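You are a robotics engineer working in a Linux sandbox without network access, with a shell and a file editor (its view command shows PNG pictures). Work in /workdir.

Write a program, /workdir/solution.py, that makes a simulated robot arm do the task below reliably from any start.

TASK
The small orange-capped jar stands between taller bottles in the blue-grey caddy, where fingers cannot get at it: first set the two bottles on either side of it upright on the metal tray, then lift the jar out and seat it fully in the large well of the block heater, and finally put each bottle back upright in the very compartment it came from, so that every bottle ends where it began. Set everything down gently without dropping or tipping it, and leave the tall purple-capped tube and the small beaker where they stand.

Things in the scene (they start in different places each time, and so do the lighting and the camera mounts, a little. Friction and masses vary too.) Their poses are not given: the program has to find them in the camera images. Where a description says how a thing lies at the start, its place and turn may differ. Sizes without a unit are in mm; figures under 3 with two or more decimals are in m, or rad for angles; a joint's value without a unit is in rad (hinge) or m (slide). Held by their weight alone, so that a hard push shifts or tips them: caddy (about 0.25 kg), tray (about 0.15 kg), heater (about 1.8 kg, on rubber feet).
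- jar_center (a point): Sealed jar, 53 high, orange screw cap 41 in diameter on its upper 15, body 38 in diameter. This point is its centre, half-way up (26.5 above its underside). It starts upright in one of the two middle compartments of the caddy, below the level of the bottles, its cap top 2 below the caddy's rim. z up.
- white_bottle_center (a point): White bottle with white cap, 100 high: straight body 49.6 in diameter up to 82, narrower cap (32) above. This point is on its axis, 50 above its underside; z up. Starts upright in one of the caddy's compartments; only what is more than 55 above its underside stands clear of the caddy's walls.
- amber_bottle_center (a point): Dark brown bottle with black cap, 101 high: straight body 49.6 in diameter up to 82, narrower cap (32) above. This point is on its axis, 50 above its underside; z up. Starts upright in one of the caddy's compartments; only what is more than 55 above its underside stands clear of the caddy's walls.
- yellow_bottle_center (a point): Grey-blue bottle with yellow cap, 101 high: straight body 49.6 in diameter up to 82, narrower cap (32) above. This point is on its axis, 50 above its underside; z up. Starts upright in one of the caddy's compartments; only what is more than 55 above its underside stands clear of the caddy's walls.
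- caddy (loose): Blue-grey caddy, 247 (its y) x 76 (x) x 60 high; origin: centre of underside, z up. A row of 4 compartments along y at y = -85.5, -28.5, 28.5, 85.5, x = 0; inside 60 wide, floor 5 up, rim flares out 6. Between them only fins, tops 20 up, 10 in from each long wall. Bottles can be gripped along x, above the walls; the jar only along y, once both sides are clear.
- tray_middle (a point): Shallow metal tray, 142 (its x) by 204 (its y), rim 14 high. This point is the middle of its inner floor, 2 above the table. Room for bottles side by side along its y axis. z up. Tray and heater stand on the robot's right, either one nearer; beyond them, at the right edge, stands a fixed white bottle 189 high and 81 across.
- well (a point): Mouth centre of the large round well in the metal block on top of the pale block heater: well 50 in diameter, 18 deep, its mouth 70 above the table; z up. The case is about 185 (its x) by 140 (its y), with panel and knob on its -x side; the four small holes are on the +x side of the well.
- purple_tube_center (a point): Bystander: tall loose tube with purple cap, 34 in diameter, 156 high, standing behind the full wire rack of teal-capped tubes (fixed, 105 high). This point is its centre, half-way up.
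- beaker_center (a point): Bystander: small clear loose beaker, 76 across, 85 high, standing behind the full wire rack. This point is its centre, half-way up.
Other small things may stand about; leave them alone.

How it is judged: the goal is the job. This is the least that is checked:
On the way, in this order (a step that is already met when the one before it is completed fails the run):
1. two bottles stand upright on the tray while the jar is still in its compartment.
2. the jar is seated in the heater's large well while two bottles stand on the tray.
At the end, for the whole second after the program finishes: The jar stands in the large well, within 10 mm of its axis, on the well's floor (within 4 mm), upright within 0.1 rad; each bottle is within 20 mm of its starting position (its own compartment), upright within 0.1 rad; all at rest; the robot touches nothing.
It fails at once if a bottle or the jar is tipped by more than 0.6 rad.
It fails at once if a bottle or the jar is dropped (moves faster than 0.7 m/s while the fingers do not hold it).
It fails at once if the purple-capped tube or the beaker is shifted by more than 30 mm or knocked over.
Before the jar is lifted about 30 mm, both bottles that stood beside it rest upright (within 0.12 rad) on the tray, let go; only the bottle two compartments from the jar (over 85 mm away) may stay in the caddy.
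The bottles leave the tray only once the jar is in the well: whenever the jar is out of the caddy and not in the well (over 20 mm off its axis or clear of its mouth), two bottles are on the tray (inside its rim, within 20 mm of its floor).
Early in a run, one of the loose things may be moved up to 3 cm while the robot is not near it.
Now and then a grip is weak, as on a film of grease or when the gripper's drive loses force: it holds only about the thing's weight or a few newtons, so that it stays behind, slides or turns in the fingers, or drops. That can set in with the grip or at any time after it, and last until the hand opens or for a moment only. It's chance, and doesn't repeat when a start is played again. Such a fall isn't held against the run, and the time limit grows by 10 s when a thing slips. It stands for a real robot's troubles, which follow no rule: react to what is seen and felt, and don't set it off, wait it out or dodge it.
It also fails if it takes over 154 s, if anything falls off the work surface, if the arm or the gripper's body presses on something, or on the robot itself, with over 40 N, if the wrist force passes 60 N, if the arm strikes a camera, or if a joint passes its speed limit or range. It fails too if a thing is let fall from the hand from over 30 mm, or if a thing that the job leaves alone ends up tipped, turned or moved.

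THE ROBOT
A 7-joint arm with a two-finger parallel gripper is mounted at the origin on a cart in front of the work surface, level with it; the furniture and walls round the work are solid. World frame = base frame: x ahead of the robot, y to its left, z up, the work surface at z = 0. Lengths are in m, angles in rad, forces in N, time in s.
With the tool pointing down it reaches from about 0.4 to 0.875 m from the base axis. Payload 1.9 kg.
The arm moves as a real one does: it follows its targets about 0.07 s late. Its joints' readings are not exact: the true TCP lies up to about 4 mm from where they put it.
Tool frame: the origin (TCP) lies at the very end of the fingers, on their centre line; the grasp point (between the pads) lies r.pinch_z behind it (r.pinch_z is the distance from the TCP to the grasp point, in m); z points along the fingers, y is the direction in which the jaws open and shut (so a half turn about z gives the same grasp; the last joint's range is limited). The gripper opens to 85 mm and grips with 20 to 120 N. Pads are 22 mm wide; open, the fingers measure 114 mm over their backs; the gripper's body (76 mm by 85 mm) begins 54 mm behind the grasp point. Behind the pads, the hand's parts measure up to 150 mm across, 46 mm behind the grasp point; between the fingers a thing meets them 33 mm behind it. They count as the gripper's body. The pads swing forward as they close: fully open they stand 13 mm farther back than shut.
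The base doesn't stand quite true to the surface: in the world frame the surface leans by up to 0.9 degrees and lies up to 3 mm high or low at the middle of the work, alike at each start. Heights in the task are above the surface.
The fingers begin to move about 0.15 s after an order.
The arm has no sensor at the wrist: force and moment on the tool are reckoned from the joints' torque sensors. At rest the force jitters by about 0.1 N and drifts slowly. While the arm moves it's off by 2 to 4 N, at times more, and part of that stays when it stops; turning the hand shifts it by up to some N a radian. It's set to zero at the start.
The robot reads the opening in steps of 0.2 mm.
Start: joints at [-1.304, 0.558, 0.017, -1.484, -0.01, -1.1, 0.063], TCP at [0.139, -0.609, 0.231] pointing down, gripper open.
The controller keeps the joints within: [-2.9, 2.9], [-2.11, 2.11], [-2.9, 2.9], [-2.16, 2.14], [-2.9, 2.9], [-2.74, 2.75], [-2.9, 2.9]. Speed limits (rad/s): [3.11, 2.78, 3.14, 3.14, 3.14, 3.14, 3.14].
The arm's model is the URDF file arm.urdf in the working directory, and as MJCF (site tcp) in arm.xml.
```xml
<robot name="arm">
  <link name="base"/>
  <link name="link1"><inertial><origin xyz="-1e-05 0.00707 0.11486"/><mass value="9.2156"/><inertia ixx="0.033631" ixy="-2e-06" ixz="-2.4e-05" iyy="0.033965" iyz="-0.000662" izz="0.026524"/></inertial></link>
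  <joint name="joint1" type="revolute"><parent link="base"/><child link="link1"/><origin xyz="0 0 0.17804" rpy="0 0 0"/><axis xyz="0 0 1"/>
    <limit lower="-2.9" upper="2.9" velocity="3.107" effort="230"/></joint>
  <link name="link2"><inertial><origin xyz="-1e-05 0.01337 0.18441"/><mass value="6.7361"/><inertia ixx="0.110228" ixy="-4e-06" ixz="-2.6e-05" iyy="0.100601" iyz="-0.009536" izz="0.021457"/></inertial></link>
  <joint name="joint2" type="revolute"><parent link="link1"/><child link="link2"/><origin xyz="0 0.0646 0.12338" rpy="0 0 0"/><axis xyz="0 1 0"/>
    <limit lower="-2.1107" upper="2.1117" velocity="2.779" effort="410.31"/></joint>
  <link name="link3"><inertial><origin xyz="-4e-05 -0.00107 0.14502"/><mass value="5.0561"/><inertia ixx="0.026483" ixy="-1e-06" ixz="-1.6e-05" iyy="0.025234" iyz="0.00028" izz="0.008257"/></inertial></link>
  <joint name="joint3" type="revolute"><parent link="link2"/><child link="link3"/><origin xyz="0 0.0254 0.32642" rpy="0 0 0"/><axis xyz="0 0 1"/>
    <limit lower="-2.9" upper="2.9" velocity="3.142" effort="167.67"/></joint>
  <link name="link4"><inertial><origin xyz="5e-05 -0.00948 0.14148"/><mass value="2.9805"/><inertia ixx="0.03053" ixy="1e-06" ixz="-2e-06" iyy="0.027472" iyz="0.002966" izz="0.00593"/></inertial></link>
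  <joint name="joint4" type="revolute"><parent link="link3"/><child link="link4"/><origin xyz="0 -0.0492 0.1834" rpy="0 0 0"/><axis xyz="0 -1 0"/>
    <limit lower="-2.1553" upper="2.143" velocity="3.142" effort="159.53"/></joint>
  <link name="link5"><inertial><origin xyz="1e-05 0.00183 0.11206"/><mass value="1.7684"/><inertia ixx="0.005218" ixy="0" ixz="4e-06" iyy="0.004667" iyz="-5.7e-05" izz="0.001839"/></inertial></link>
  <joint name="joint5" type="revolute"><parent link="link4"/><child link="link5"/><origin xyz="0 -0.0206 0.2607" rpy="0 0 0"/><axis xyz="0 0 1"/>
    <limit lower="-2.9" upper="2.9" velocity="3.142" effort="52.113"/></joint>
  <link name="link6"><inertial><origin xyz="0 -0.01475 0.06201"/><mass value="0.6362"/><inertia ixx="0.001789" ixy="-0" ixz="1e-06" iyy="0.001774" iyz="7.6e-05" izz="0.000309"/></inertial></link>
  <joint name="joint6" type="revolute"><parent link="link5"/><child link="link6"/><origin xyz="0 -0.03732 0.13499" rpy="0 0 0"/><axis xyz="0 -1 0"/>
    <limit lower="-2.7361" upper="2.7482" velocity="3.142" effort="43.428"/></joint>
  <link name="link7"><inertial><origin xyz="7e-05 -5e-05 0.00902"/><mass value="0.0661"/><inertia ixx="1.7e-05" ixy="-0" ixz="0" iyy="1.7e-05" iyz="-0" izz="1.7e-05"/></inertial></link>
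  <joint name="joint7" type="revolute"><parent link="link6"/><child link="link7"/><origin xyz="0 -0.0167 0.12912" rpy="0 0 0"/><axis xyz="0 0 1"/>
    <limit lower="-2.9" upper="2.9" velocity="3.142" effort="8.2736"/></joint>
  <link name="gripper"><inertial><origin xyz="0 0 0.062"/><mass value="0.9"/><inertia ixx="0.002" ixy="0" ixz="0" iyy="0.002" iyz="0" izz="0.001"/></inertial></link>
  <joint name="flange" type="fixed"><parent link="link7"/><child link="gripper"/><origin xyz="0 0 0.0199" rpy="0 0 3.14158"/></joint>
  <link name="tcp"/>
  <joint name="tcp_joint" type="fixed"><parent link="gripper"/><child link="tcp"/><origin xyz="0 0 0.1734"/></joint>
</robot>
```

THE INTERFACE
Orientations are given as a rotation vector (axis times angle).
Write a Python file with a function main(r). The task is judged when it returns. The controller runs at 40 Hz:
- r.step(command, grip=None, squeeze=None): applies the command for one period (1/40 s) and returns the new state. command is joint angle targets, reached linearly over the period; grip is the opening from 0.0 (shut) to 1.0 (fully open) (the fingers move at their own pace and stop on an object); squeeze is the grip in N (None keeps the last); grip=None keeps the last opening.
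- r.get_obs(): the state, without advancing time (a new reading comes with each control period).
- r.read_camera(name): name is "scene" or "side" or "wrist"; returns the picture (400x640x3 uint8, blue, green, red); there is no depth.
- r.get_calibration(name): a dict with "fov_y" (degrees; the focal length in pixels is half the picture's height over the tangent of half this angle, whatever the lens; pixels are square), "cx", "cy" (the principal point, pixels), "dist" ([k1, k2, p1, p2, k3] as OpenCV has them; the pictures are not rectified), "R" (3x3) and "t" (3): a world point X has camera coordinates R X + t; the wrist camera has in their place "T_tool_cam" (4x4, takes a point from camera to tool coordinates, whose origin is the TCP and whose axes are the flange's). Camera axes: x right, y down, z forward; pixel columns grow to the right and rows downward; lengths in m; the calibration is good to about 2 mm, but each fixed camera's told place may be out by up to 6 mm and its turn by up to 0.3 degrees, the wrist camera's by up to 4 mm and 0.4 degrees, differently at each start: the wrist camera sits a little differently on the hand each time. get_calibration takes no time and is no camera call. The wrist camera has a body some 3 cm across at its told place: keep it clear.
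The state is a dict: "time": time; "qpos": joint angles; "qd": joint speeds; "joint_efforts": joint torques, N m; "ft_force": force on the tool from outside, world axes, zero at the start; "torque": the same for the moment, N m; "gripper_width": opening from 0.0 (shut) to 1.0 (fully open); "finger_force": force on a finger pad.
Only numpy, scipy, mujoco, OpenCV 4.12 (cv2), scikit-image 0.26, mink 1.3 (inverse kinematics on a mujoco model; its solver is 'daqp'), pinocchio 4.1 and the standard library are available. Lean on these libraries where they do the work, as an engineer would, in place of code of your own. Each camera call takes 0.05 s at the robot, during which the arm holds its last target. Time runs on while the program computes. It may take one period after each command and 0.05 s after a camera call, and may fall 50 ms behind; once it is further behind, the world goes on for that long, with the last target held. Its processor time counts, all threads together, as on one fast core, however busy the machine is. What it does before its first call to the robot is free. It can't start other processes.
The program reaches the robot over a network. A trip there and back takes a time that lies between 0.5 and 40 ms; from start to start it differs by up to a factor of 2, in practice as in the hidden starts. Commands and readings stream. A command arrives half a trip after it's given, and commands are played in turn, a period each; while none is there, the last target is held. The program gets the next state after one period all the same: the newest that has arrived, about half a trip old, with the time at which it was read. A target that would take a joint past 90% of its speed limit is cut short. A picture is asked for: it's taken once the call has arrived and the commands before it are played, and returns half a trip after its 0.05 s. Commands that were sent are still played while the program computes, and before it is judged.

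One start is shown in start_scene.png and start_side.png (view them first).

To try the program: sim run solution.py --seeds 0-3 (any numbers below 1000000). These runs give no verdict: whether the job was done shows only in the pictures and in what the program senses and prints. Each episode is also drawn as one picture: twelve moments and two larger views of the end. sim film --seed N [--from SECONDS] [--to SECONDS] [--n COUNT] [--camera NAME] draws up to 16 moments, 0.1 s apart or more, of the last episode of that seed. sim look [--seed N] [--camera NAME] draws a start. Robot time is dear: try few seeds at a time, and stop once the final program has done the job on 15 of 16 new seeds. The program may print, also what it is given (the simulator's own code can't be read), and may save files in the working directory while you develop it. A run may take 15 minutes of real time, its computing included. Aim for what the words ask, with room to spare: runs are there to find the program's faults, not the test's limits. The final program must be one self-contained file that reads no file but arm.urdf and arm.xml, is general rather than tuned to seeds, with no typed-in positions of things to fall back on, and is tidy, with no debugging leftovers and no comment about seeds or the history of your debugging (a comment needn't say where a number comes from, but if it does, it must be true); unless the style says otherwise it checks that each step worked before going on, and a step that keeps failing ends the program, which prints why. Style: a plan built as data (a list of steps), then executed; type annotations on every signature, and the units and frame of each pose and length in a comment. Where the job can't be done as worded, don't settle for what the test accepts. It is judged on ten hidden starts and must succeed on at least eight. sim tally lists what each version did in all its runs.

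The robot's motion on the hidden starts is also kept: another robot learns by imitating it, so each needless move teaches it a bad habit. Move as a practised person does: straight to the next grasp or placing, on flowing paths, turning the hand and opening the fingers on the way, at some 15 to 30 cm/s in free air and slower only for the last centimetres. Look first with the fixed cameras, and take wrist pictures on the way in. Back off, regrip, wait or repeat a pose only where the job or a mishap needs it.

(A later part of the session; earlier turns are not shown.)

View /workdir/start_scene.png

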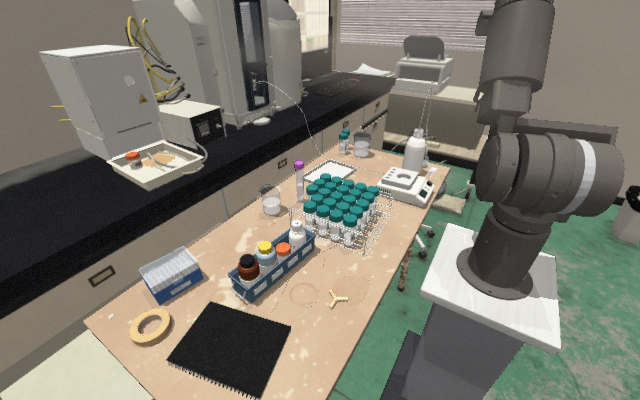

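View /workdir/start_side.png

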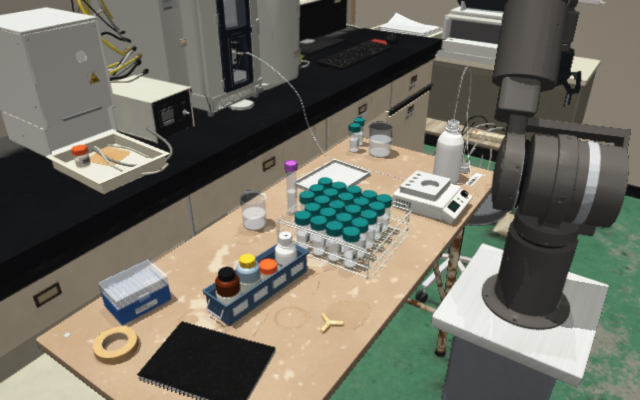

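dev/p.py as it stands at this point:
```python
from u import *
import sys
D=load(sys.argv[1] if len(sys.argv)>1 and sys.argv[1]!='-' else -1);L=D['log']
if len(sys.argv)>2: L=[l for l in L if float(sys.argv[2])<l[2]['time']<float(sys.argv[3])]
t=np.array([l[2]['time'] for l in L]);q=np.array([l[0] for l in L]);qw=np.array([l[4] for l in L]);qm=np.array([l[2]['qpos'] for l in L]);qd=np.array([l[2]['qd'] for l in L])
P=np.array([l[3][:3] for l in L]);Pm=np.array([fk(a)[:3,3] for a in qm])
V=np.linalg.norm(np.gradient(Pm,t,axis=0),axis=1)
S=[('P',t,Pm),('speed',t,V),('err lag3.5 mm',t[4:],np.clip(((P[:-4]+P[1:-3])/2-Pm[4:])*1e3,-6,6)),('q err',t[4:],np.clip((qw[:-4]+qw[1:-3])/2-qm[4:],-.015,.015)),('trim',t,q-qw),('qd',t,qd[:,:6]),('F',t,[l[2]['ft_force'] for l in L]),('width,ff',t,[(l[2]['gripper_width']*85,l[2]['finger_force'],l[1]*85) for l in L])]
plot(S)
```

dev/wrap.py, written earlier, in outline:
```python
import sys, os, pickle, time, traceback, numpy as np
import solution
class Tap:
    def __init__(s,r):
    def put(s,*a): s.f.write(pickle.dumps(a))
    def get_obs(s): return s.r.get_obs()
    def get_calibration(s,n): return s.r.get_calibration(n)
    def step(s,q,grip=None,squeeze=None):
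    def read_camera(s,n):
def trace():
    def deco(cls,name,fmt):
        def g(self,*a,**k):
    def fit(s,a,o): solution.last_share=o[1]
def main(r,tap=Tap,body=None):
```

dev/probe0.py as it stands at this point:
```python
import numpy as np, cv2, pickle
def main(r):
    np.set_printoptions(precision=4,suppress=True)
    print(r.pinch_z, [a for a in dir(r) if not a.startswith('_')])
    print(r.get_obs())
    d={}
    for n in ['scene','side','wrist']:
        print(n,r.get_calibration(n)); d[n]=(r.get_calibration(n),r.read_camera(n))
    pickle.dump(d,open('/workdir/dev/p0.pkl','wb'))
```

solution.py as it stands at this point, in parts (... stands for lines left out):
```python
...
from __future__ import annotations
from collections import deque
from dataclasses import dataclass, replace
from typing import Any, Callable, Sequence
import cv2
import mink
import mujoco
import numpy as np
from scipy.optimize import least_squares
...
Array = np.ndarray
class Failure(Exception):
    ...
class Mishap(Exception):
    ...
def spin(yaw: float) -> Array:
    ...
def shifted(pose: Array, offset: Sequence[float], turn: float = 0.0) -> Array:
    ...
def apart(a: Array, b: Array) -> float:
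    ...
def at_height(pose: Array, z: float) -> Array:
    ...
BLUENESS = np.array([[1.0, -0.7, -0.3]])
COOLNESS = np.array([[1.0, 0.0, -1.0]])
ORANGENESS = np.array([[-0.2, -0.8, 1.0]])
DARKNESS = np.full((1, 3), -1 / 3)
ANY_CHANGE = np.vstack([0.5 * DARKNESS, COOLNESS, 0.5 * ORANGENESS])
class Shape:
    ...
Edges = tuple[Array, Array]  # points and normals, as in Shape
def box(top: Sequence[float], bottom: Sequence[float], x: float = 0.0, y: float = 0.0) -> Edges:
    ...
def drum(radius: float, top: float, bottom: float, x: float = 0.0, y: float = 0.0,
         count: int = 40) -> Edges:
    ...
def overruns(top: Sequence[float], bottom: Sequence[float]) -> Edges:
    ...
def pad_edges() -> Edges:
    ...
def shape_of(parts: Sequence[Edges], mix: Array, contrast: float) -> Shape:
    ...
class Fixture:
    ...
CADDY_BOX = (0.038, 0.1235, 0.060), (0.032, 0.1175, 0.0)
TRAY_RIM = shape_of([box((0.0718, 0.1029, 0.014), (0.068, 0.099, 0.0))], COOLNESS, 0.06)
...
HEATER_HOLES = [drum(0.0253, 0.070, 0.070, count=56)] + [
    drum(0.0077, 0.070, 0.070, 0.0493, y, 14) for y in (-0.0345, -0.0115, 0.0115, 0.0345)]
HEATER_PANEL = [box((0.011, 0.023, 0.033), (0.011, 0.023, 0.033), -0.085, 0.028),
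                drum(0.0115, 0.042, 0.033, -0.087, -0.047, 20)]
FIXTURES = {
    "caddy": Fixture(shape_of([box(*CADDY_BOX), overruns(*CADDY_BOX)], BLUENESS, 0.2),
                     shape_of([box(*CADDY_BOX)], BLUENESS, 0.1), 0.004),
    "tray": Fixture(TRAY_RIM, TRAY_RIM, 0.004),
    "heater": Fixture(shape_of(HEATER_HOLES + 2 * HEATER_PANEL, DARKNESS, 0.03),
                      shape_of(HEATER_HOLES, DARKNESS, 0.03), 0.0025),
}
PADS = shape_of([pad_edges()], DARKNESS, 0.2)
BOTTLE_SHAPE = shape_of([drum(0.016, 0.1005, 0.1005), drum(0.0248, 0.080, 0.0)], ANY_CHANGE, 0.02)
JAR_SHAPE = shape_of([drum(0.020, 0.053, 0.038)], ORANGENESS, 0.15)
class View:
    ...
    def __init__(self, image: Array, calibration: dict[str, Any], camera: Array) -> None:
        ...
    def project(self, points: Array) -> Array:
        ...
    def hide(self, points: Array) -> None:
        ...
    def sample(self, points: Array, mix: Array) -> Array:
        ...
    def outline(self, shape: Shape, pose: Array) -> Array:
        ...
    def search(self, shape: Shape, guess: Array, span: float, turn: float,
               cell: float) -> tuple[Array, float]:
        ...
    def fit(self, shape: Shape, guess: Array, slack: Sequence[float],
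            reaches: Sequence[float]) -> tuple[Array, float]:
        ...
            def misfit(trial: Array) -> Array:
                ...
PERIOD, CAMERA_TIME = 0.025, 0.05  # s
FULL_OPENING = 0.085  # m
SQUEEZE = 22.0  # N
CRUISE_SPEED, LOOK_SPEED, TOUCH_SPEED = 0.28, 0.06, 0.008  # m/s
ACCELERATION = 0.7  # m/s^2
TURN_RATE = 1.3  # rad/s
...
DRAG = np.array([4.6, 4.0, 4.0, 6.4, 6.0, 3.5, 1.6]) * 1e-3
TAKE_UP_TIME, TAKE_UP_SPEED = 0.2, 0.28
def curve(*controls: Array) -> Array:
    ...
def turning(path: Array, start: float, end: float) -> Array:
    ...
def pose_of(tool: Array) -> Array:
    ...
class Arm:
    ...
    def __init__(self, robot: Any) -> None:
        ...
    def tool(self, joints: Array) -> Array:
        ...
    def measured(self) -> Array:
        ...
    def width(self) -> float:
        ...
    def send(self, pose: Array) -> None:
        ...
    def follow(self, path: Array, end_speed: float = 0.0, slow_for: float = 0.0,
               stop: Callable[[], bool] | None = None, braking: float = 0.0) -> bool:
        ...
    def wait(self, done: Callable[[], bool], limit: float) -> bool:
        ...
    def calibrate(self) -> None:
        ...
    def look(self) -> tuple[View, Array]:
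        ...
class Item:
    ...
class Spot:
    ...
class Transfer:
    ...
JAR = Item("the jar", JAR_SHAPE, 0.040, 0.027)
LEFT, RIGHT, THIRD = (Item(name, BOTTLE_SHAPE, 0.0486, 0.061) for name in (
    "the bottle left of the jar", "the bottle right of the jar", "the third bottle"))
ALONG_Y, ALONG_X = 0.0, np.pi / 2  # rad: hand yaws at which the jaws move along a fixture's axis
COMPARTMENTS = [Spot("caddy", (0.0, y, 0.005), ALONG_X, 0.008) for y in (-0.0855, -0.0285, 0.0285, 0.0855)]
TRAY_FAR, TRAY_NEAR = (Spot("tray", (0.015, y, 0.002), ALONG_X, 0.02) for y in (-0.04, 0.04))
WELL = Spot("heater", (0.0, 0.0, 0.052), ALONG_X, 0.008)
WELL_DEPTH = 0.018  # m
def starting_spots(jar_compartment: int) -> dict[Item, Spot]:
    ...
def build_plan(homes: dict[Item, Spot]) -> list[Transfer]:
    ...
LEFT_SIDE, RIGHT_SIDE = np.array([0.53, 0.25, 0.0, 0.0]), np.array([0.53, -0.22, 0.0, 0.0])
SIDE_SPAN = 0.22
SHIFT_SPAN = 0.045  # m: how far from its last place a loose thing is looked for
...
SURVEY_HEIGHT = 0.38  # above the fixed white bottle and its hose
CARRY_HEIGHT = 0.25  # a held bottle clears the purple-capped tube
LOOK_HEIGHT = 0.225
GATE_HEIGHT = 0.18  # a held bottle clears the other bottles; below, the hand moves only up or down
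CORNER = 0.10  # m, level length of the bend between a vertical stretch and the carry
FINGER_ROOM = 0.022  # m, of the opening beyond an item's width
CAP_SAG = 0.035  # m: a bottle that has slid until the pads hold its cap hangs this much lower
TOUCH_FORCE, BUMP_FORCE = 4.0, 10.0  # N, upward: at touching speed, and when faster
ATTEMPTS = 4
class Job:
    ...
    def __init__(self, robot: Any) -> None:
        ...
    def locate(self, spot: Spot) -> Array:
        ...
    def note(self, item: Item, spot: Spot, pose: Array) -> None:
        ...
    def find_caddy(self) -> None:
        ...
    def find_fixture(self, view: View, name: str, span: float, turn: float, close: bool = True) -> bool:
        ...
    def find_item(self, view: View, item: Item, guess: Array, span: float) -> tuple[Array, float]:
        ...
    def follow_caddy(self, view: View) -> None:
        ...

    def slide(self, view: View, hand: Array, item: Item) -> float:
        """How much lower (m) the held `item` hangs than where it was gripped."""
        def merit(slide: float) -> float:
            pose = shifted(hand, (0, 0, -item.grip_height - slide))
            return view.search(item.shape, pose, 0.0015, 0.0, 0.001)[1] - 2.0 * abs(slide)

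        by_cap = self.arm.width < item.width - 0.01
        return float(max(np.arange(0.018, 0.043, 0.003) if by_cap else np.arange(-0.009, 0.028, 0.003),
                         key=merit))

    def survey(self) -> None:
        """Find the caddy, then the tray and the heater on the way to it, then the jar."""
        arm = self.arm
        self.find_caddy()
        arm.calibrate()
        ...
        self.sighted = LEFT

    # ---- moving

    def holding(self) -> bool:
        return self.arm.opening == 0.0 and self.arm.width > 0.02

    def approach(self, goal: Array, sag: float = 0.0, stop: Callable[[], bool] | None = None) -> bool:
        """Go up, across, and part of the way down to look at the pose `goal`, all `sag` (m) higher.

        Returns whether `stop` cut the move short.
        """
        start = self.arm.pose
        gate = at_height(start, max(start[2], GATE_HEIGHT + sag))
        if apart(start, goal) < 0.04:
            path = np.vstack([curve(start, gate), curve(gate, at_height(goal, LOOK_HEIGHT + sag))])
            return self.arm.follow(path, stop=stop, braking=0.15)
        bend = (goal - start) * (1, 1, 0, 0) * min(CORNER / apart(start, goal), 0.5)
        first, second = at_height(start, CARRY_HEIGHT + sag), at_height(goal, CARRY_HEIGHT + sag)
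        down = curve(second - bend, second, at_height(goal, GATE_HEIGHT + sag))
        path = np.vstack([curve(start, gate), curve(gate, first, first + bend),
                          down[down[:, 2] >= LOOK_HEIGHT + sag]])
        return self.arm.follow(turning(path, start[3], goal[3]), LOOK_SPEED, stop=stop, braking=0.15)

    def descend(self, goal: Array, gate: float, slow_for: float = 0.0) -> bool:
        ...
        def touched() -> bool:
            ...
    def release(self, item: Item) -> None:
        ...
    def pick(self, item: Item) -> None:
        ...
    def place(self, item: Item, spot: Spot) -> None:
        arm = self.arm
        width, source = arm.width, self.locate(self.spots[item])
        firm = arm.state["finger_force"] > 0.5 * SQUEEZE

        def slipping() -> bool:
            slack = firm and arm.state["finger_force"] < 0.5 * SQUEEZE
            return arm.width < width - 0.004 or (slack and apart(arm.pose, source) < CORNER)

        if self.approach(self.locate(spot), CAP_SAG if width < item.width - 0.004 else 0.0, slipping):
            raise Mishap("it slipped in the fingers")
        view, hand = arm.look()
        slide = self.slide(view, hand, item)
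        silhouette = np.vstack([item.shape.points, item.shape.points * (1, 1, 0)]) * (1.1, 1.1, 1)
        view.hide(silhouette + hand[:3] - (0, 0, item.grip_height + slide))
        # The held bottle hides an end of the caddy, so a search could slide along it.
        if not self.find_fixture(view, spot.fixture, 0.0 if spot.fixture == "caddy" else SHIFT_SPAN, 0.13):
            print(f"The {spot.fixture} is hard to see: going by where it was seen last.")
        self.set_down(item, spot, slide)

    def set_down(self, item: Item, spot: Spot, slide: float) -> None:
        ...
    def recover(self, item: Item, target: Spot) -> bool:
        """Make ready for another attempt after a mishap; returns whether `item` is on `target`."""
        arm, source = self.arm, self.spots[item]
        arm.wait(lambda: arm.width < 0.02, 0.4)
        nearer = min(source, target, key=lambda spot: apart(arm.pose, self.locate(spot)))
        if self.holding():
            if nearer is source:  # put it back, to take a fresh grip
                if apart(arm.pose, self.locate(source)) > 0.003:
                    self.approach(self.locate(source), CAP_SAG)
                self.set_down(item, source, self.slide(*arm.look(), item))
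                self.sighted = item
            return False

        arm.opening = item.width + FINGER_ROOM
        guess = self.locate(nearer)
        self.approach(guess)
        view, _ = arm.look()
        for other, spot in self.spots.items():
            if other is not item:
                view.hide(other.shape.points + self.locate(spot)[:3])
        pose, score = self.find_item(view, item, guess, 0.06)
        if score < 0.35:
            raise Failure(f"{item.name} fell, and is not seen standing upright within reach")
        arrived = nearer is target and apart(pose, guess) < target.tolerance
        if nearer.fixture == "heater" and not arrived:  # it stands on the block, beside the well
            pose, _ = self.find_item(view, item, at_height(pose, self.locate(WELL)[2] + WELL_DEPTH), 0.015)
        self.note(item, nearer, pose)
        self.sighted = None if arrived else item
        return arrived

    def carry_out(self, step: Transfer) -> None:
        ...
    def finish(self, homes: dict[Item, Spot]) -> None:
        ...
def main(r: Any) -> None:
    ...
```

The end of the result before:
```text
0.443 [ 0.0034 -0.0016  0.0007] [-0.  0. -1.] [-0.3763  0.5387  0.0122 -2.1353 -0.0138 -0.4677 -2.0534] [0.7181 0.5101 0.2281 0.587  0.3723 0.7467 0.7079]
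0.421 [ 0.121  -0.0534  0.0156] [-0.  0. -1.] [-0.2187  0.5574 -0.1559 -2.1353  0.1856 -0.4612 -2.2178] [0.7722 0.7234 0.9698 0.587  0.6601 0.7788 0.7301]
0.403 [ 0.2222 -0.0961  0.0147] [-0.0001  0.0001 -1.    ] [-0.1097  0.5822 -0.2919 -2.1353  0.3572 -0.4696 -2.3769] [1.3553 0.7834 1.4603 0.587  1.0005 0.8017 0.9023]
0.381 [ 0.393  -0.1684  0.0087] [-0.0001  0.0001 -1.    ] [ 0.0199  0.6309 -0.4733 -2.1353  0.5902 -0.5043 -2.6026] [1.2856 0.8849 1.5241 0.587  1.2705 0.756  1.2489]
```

```bash
cd /workdir; sim run dev/wrap.py --seeds 1; sim run dev/wrap.py --seeds 4-6
```

```text
seed 1: ran (50.46 s, 0.07 s of it while the program computed)
  peaks (forces smoothed over 0.04 s; joint_speed as a share of its limit): {'wrist_N': 25.14, 'joint_speed': 0.44}
  printed:
    log 007_76689
      2.8 tray True [ 0.3806 -0.2452  0.      0.0883] share 1.00
      2.8 heater True [ 0.6305 -0.3027  0.      0.1919] share 0.86
      5.1 caddy True [ 0.6176  0.2223 -0.0027  0.4837] share 0.95
      5.1   item jar d=[-8.7  3.6] 0.18
      5.1   item jar d=[ 0.1 -0.1] 0.95
            slide -6
      9.6 tray True [ 0.3698 -0.2649 -0.0034  0.09  ] share 1.00
     11.6   touch True [ 0.1  0.1 -1.4]
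     14.8   item jar d=[-1.  -0.6] 0.96
     14.8   item bottle right d=[-0.6 -0.4] 0.93
     18.9 tray True [ 0.37   -0.2651 -0.0034  0.0897] share 1.00
     20.6   touch True [ 0.2  0.  -0.5]
     23.7   item jar d=[-1.5  0.9] 0.96
     23.7   item jar d=[-1.5  0.9] 0.96
     28.2 heater True [ 0.6321 -0.3061 -0.0059  0.202 ] share 0.90
     30.1   touch True [-0.8 -1.9 -1.6]
     32.3   item bottle right d=[ 0.5 -0. ] 0.88
            slide -6
     36.3 caddy True [ 0.617   0.222  -0.0027  0.4824] share 1.00
     38.2   touch True [-0.1  0.4 -2. ]
     41.5   item bottle left  d=[-0.5  3.6] 0.50
            slide -6
     46.0 caddy True [ 0.6173  0.2213 -0.0027  0.481 ] share 0.64
     47.8   touch True [-0.1  0.4 -1.2]
     49.1   item bottle left  d=[-1.1  3. ] 0.78
     49.1   item bottle right d=[ 1.5 -1.3] 0.78
    Done.
seed 1 drawn, picture: /workdir/pics/film_24_1.png
1 run
seed 4: ran (50.18 s, 0.08 s of it while the program computed)
  peaks (forces smoothed over 0.04 s; joint_speed as a share of its limit): {'wrist_N': 14.31, 'joint_speed': 0.58}
  printed:
    log 008_07527
      2.8 tray True [ 0.6105 -0.2605  0.     -0.0025] share 0.99
      2.8 heater True [ 0.3917 -0.2032  0.     -0.1079] share 0.96
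      5.1 caddy True [ 0.5763  0.2678 -0.0018 -0.587 ] share 0.91
      5.1   item jar d=[ 3.8 11.1] 0.27
      5.1   item jar d=[-0.3  0.3] 0.97
      9.9 tray True [ 0.6036 -0.2475 -0.0043 -0.0022] share 1.00
     11.7   touch True [-0.1 -0.5 -0.9]
     14.9   item jar d=[-0.8 -0.2] 0.97
     14.9   item bottle right d=[2.6 0.5] 0.70
     18.8 tray True [ 0.604  -0.2471 -0.0043 -0.0019] share 1.00
     20.5   touch True [-0.2 -1.  -0.7]
     23.9   item jar d=[0.  1.7] 0.96
     23.9   item jar d=[0.  1.7] 0.96
     28.4 heater True [ 0.3886 -0.2015 -0.0034 -0.0917] share 0.92
     30.2   touch True [-0.1 -0.  -1.5]
     32.2   item bottle right d=[-1.3  1.1] 0.63
            slide -6
     36.2 caddy True [ 0.5759  0.268  -0.0018 -0.5869] share 1.00
     38.0   touch True [ 0.   0.6 -1.4]
     41.2   item bottle left  d=[-0.4  0.1] 0.91
     45.8 caddy True [ 0.5765  0.2673 -0.0018 -0.5873] share 0.74
     47.5   touch True [-0.3  1.1 -1. ]
     48.9   item bottle left  d=[0.1 1.9] 0.91
     48.9   item bottle right d=[-0.9 -1.1] 0.69
    Done.
seed 5: ran (56.16 s, 0.08 s of it while the program computed)
  peaks (forces smoothed over 0.04 s; joint_speed as a share of its limit): {'wrist_N': 18.05, 'joint_speed': 0.55}
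  printed:
    log 009_83507
      2.8 tray True [ 0.6371 -0.2981  0.      0.141 ] share 0.98
      2.8 heater True [ 0.4164 -0.2762  0.     -0.1946] share 0.96
      5.2 caddy True [ 0.5171  0.2899 -0.0016 -0.2114] share 0.96
      5.2   item jar d=[-0.1 -0.3] 0.96
      5.2   item jar d=[0.4 5.9] 0.32
      9.9 tray True [ 0.64   -0.2992 -0.0049  0.143 ] share 1.00
     11.8   touch True [-0.3 -0.8 -1.4]
     15.1   item jar d=[-0.4 -0.6] 0.97
     15.1   item bottle right d=[1.6 0.4] 0.79
     19.1 tray True [ 0.639  -0.2986 -0.0049  0.1428] share 1.00
     20.9   touch True [-0.2 -0.8 -0.5]
     24.1   item jar d=[-0.8  0.2] 0.96
     24.1   item jar d=[-0.8  0.2] 0.96
    Moving the jar: it slipped in the fingers.
            slide 6
     30.3   touch True [ 0.1 -0.   2.5]
     34.1 heater True [ 0.4135 -0.2763 -0.0059 -0.1828] share 0.98
     35.7   touch True [-0.3 -0.8 -0.2]
     37.8   item bottle right d=[-2.5  1.1] 0.61
            slide -6
     41.9 caddy True [ 0.517   0.2897 -0.0016 -0.2107] share 1.00
     43.7   touch True [ 0.1  0.2 -1.5]
     47.0   item bottle left  d=[ 0.7 -0.5] 0.94
     51.7 caddy True [ 0.5173  0.2896 -0.0016 -0.2096] share 1.00
     53.5   touch True [-0.1  0.5 -1.6]
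     54.8   item bottle left  d=[-0.   0.9] 0.93
     54.8   item bottle right d=[-0.5 -1.4] 0.55
    Done.
seed 6: ran (48.78 s, 0.07 s of it while the program computed)
  peaks (forces smoothed over 0.04 s; joint_speed as a share of its limit): {'wrist_N': 24.14, 'joint_speed': 0.53}
  printed:
    log 010_58976
      2.8 tray True [ 0.4001 -0.2469  0.      0.012 ] share 1.00
      2.8 heater True [ 0.6576 -0.187   0.     -0.0304] share 1.00
      5.1 caddy True [ 0.4939  0.273  -0.0011  0.2514] share 0.90
      5.1   item jar d=[0.  0.1] 0.97
      5.1   item jar d=[-5.4  5. ] 0.29
      9.6 tray True [ 0.382  -0.2575 -0.0023  0.0161] share 1.00
     11.5   touch True [ 0.1  0.1 -1.6]
     14.6   item jar d=[-1.  -0.1] 0.98
     14.6   item bottle right d=[-0.9  0.4] 0.94
     18.4 tray True [ 0.3821 -0.257  -0.0023  0.0169] share 1.00
     20.1   touch True [-0.2 -0.6 -0.7]
     23.1   item jar d=[-1.6  1.4] 0.97
     23.1   item jar d=[-1.6  1.4] 0.97
     27.3 heater True [ 0.6613 -0.1866 -0.006  -0.0175] share 0.89
     28.9   touch True [-0.1 -1.  -0.1]
     31.1   item bottle right d=[0.7 0.1] 0.96
     35.0 caddy True [ 0.4932  0.2729 -0.0011  0.252 ] share 1.00
     36.8   touch True [-0.1  0.4 -1.9]
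     39.9   item bottle left  d=[0.2 1.2] 0.55
            slide -6
     44.4 caddy True [ 0.4939  0.2731 -0.0011  0.2515] share 0.90
     46.1   touch True [-0.1  0.4 -1.2]
     47.5   item bottle left  d=[-0.9  3.4] 0.72
     47.5   item bottle right d=[ 0. -1.] 0.78
    Done.
seed 4 drawn, picture: /workdir/pics/film_27_4.png
seed 5 drawn, picture: /workdir/pics/film_27_5.png
seed 6 drawn, picture: /workdir/pics/film_27_6.png
3 run
```

```bash
cd /workdir; python dev/p.py 009 23 37; sim film --seed 5 --from 25 --to 32 --n 16 --camera wrist
```

View /workdir/m.png

View /workdir/pics/film_27_5.png

```text
picture: /workdir/pics/part_0_5.png
```

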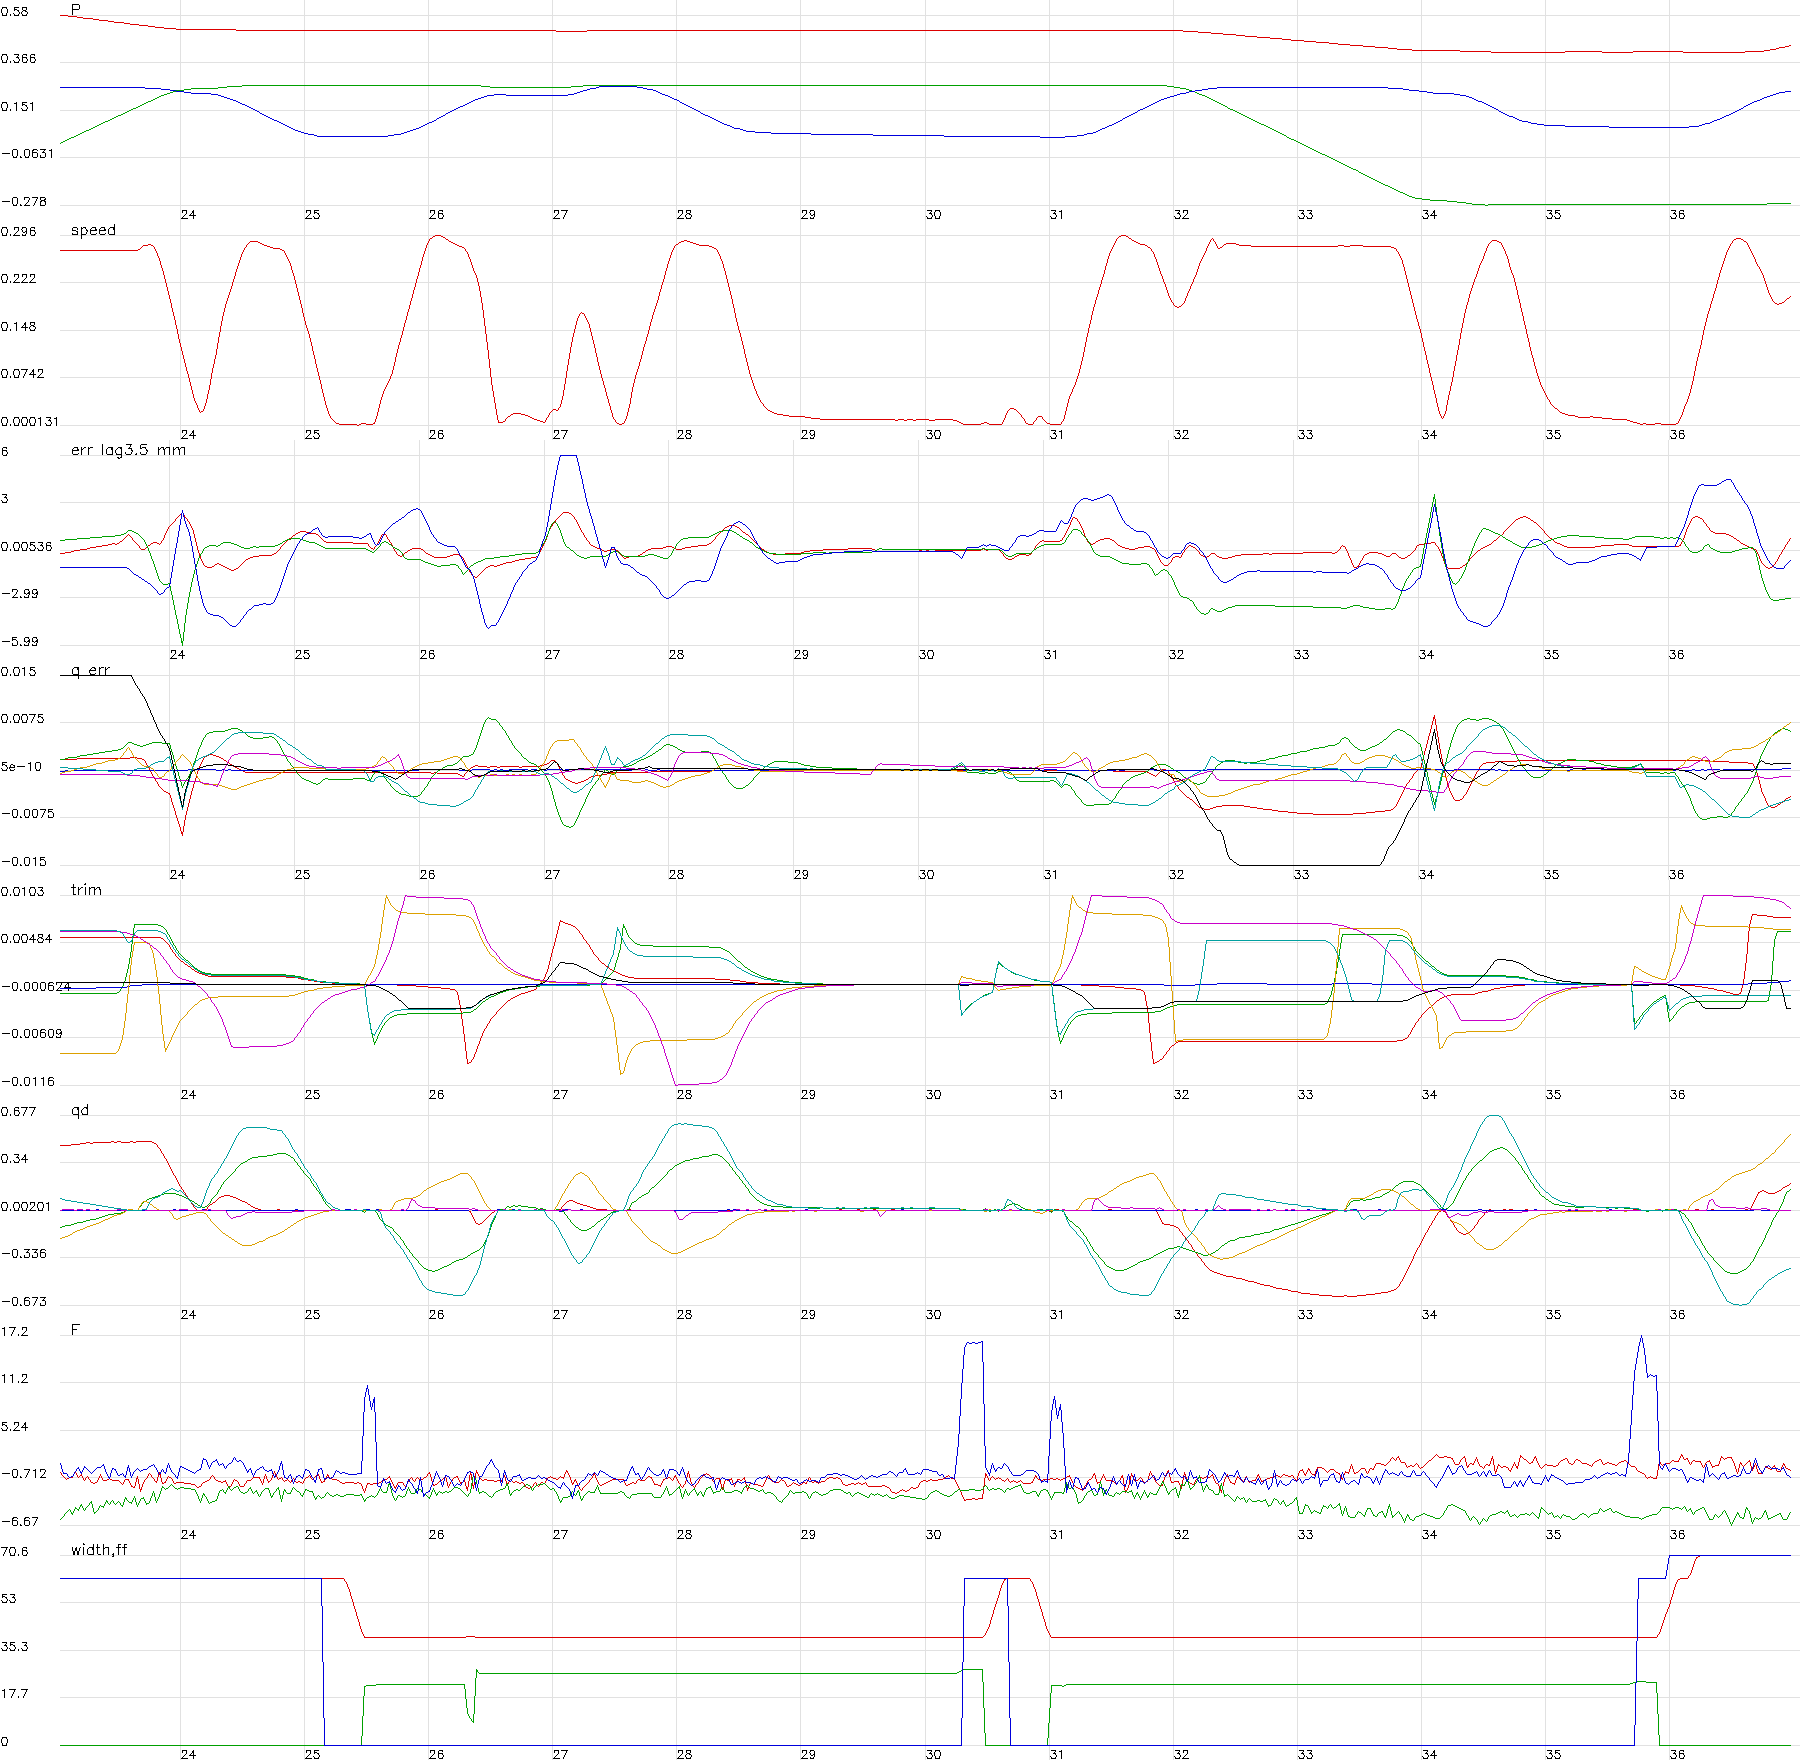

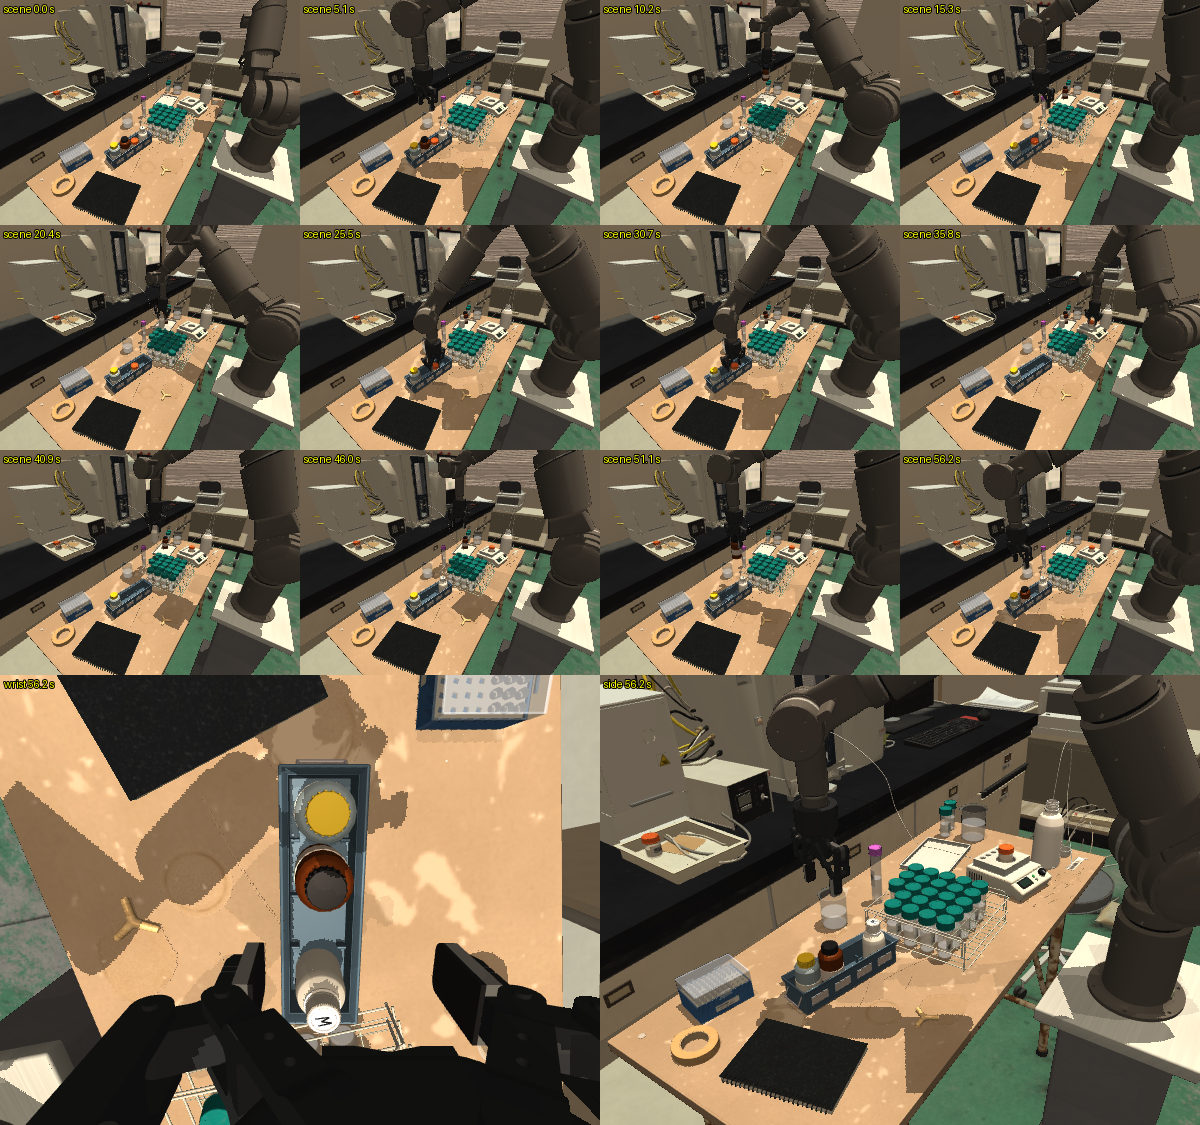

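```bash
cd /workdir; python - <<'E'
s=open('solution.py').read()
s=s.replace('''        firm = arm.state["finger_force"] > 0.5 * SQUEEZE

        def slipping() -> bool:
            slack = firm and arm.state["finger_force"] < 0.5 * SQUEEZE
            return''','''        squeezes = deque([SQUEEZE] * 6, maxlen=6)

        def slipping() -> bool:
            """Whether the fingers close further, or stay slack while it is easy to put back."""
            squeezes.append(arm.state["finger_force"])
            slack = max(squeezes) < 0.5 * SQUEEZE
            return''')
s=s.replace('''                if apart(arm.pose, self.locate(source)) > 0.003:
                    self.approach(self.locate(source), CAP_SAG)
''','''                if apart(arm.pose, self.locate(source)) > 0.04:
                    self.approach(self.locate(source), self.sag(item))
''')
s=s.replace('''        if self.approach(self.locate(spot), CAP_SAG if width < item.width - 0.004 else 0.0, slipping):''','''        if self.approach(self.locate(spot), self.sag(item), slipping):''')
s=s.replace('''        by_cap = self.arm.width < item.width - 0.01
        return float(max(np.arange(0.018, 0.043, 0.003) if by_cap else np.arange(-0.009, 0.028, 0.003),
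                         key=merit))
''','''        least, most = (0.018, 0.043) if self.sag(item) else (-0.009, 0.028)
        return float(max(np.arange(least, most, 0.003), key=merit))
''')
s=s.replace('''    def approach(self''','''    def sag(self, item: Item) -> float:
        """The extra clearance (m) that the held `item` needs if it has slid off its full width."""
        return CAP_SAG if self.arm.width < item.width - 0.004 else 0.0

    def approach(self''')
open('solution.py','w').write(s)
E
cat > dev/fault.py <<'E'
import sys; sys.path.insert(0,'/workdir/dev')
import wrap, json, numpy as np
PLAN={int(k):v for k,v in json.load(open('/workdir/dev/fault.json')).items()}
class Tap(wrap.Tap):
    n=0; g=1; on=False; fake=0
    def step(s,q,grip=None,squeeze=None):
        a=s.job.arm; z=a.pose[2]
        if grip==0 and s.g>0:
            s.n+=1; s.z0=z; s.w=(s.g*85-22); s.on=s.n in PLAN; s.k=0
            if s.on: print('FAULT',s.n,PLAN[s.n])
        s.g=grip
        if s.on:
            s.k+=1
            if z-s.z0>PLAN[s.n]*1e-3: s.on=False; s.fake=9
            else: grip=(s.w+2.5)/85
        o=dict(super().step(q,grip,squeeze))
        if (s.on and s.k>14) or s.fake>0:
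            s.fake-=1; o['gripper_width']=s.w/85; o['finger_force']=22.
        return o
def main(r): wrap.main(r,tap=Tap)
E
echo '{"1":14,"3":60,"5":50,"7":5,"8":60,"10":3}' > dev/fault.json; sim run dev/fault.py --seeds 0
```

```text
seed 0: ran (60.76 s, 0.07 s of it while the program computed)
  peaks (forces smoothed over 0.04 s; joint_speed as a share of its limit): {'wrist_N': 15.1, 'joint_speed': 0.55}
  printed:
    log 011_80853
      2.8 tray True [ 0.6726 -0.2169  0.     -0.0526] share 0.99
      2.8 heater True [ 0.4378 -0.2084  0.      0.0583] share 0.96
      5.1 caddy True [ 0.5199  0.2598 -0.0016 -0.2915] share 0.96
      5.1   item jar d=[0.1 0.2] 0.96
      5.1   item jar d=[ 3.  -9.7] 0.81
    FAULT 1 14
    Moving the bottle left of the jar: it slipped in the fingers.
      7.9   item bottle left  d=[0.2 1.7] 0.72
     12.2 tray True [ 0.6834 -0.2069 -0.0035 -0.0469] share 1.00
     14.2   touch True [-0.  -0.1 -2.6]
     17.2   item jar d=[-0.3 -0.5] 0.98
     17.2   item bottle right d=[1.7 0.9] 0.73
    FAULT 3 60
    Moving the bottle right of the jar: it slipped in the fingers.
     19.8   item bottle right d=[0. 2.] 0.78
            slide -9
     23.6 tray True [ 0.684  -0.2067 -0.0035 -0.0469] share 1.00
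     25.5   touch True [-0.1 -0.9 -2. ]
     28.6   item jar d=[0.4 2. ] 0.97
     28.6   item jar d=[0.4 2. ] 0.97
    FAULT 5 50
    Moving the jar: it slipped in the fingers.
     31.5   item jar d=[0.1 0.6] 0.97
     35.9 heater True [ 0.4351 -0.2079 -0.0021  0.0729] share 0.89
     38.0   touch True [ 0.1 -0.3 -3.7]
     40.2   item bottle right d=[-2.9  0.1] 0.45
    FAULT 7 5
            slide 15
     44.0 caddy True [ 0.5198  0.2597 -0.0016 -0.2909] share 1.00
     46.2   touch True [ 0.   0.4 13.8]
     49.2   item bottle left  d=[-1.5 -1.6] 0.93
    FAULT 8 60
    Moving the bottle left of the jar: it slipped in the fingers.
     51.9   item bottle left  d=[-1.2  1.2] 0.93
     56.3 caddy True [ 0.5203  0.2594 -0.0016 -0.2913] share 1.00
     58.1   touch True [ 0.   0.3 -1.6]
     59.4   item bottle left  d=[-1.2 -0.9] 0.93
     59.4   item bottle right d=[-1.5 -3. ] 0.49
    Done.
seed 0 drawn, picture: /workdir/pics/film_28_0.png
1 run
```

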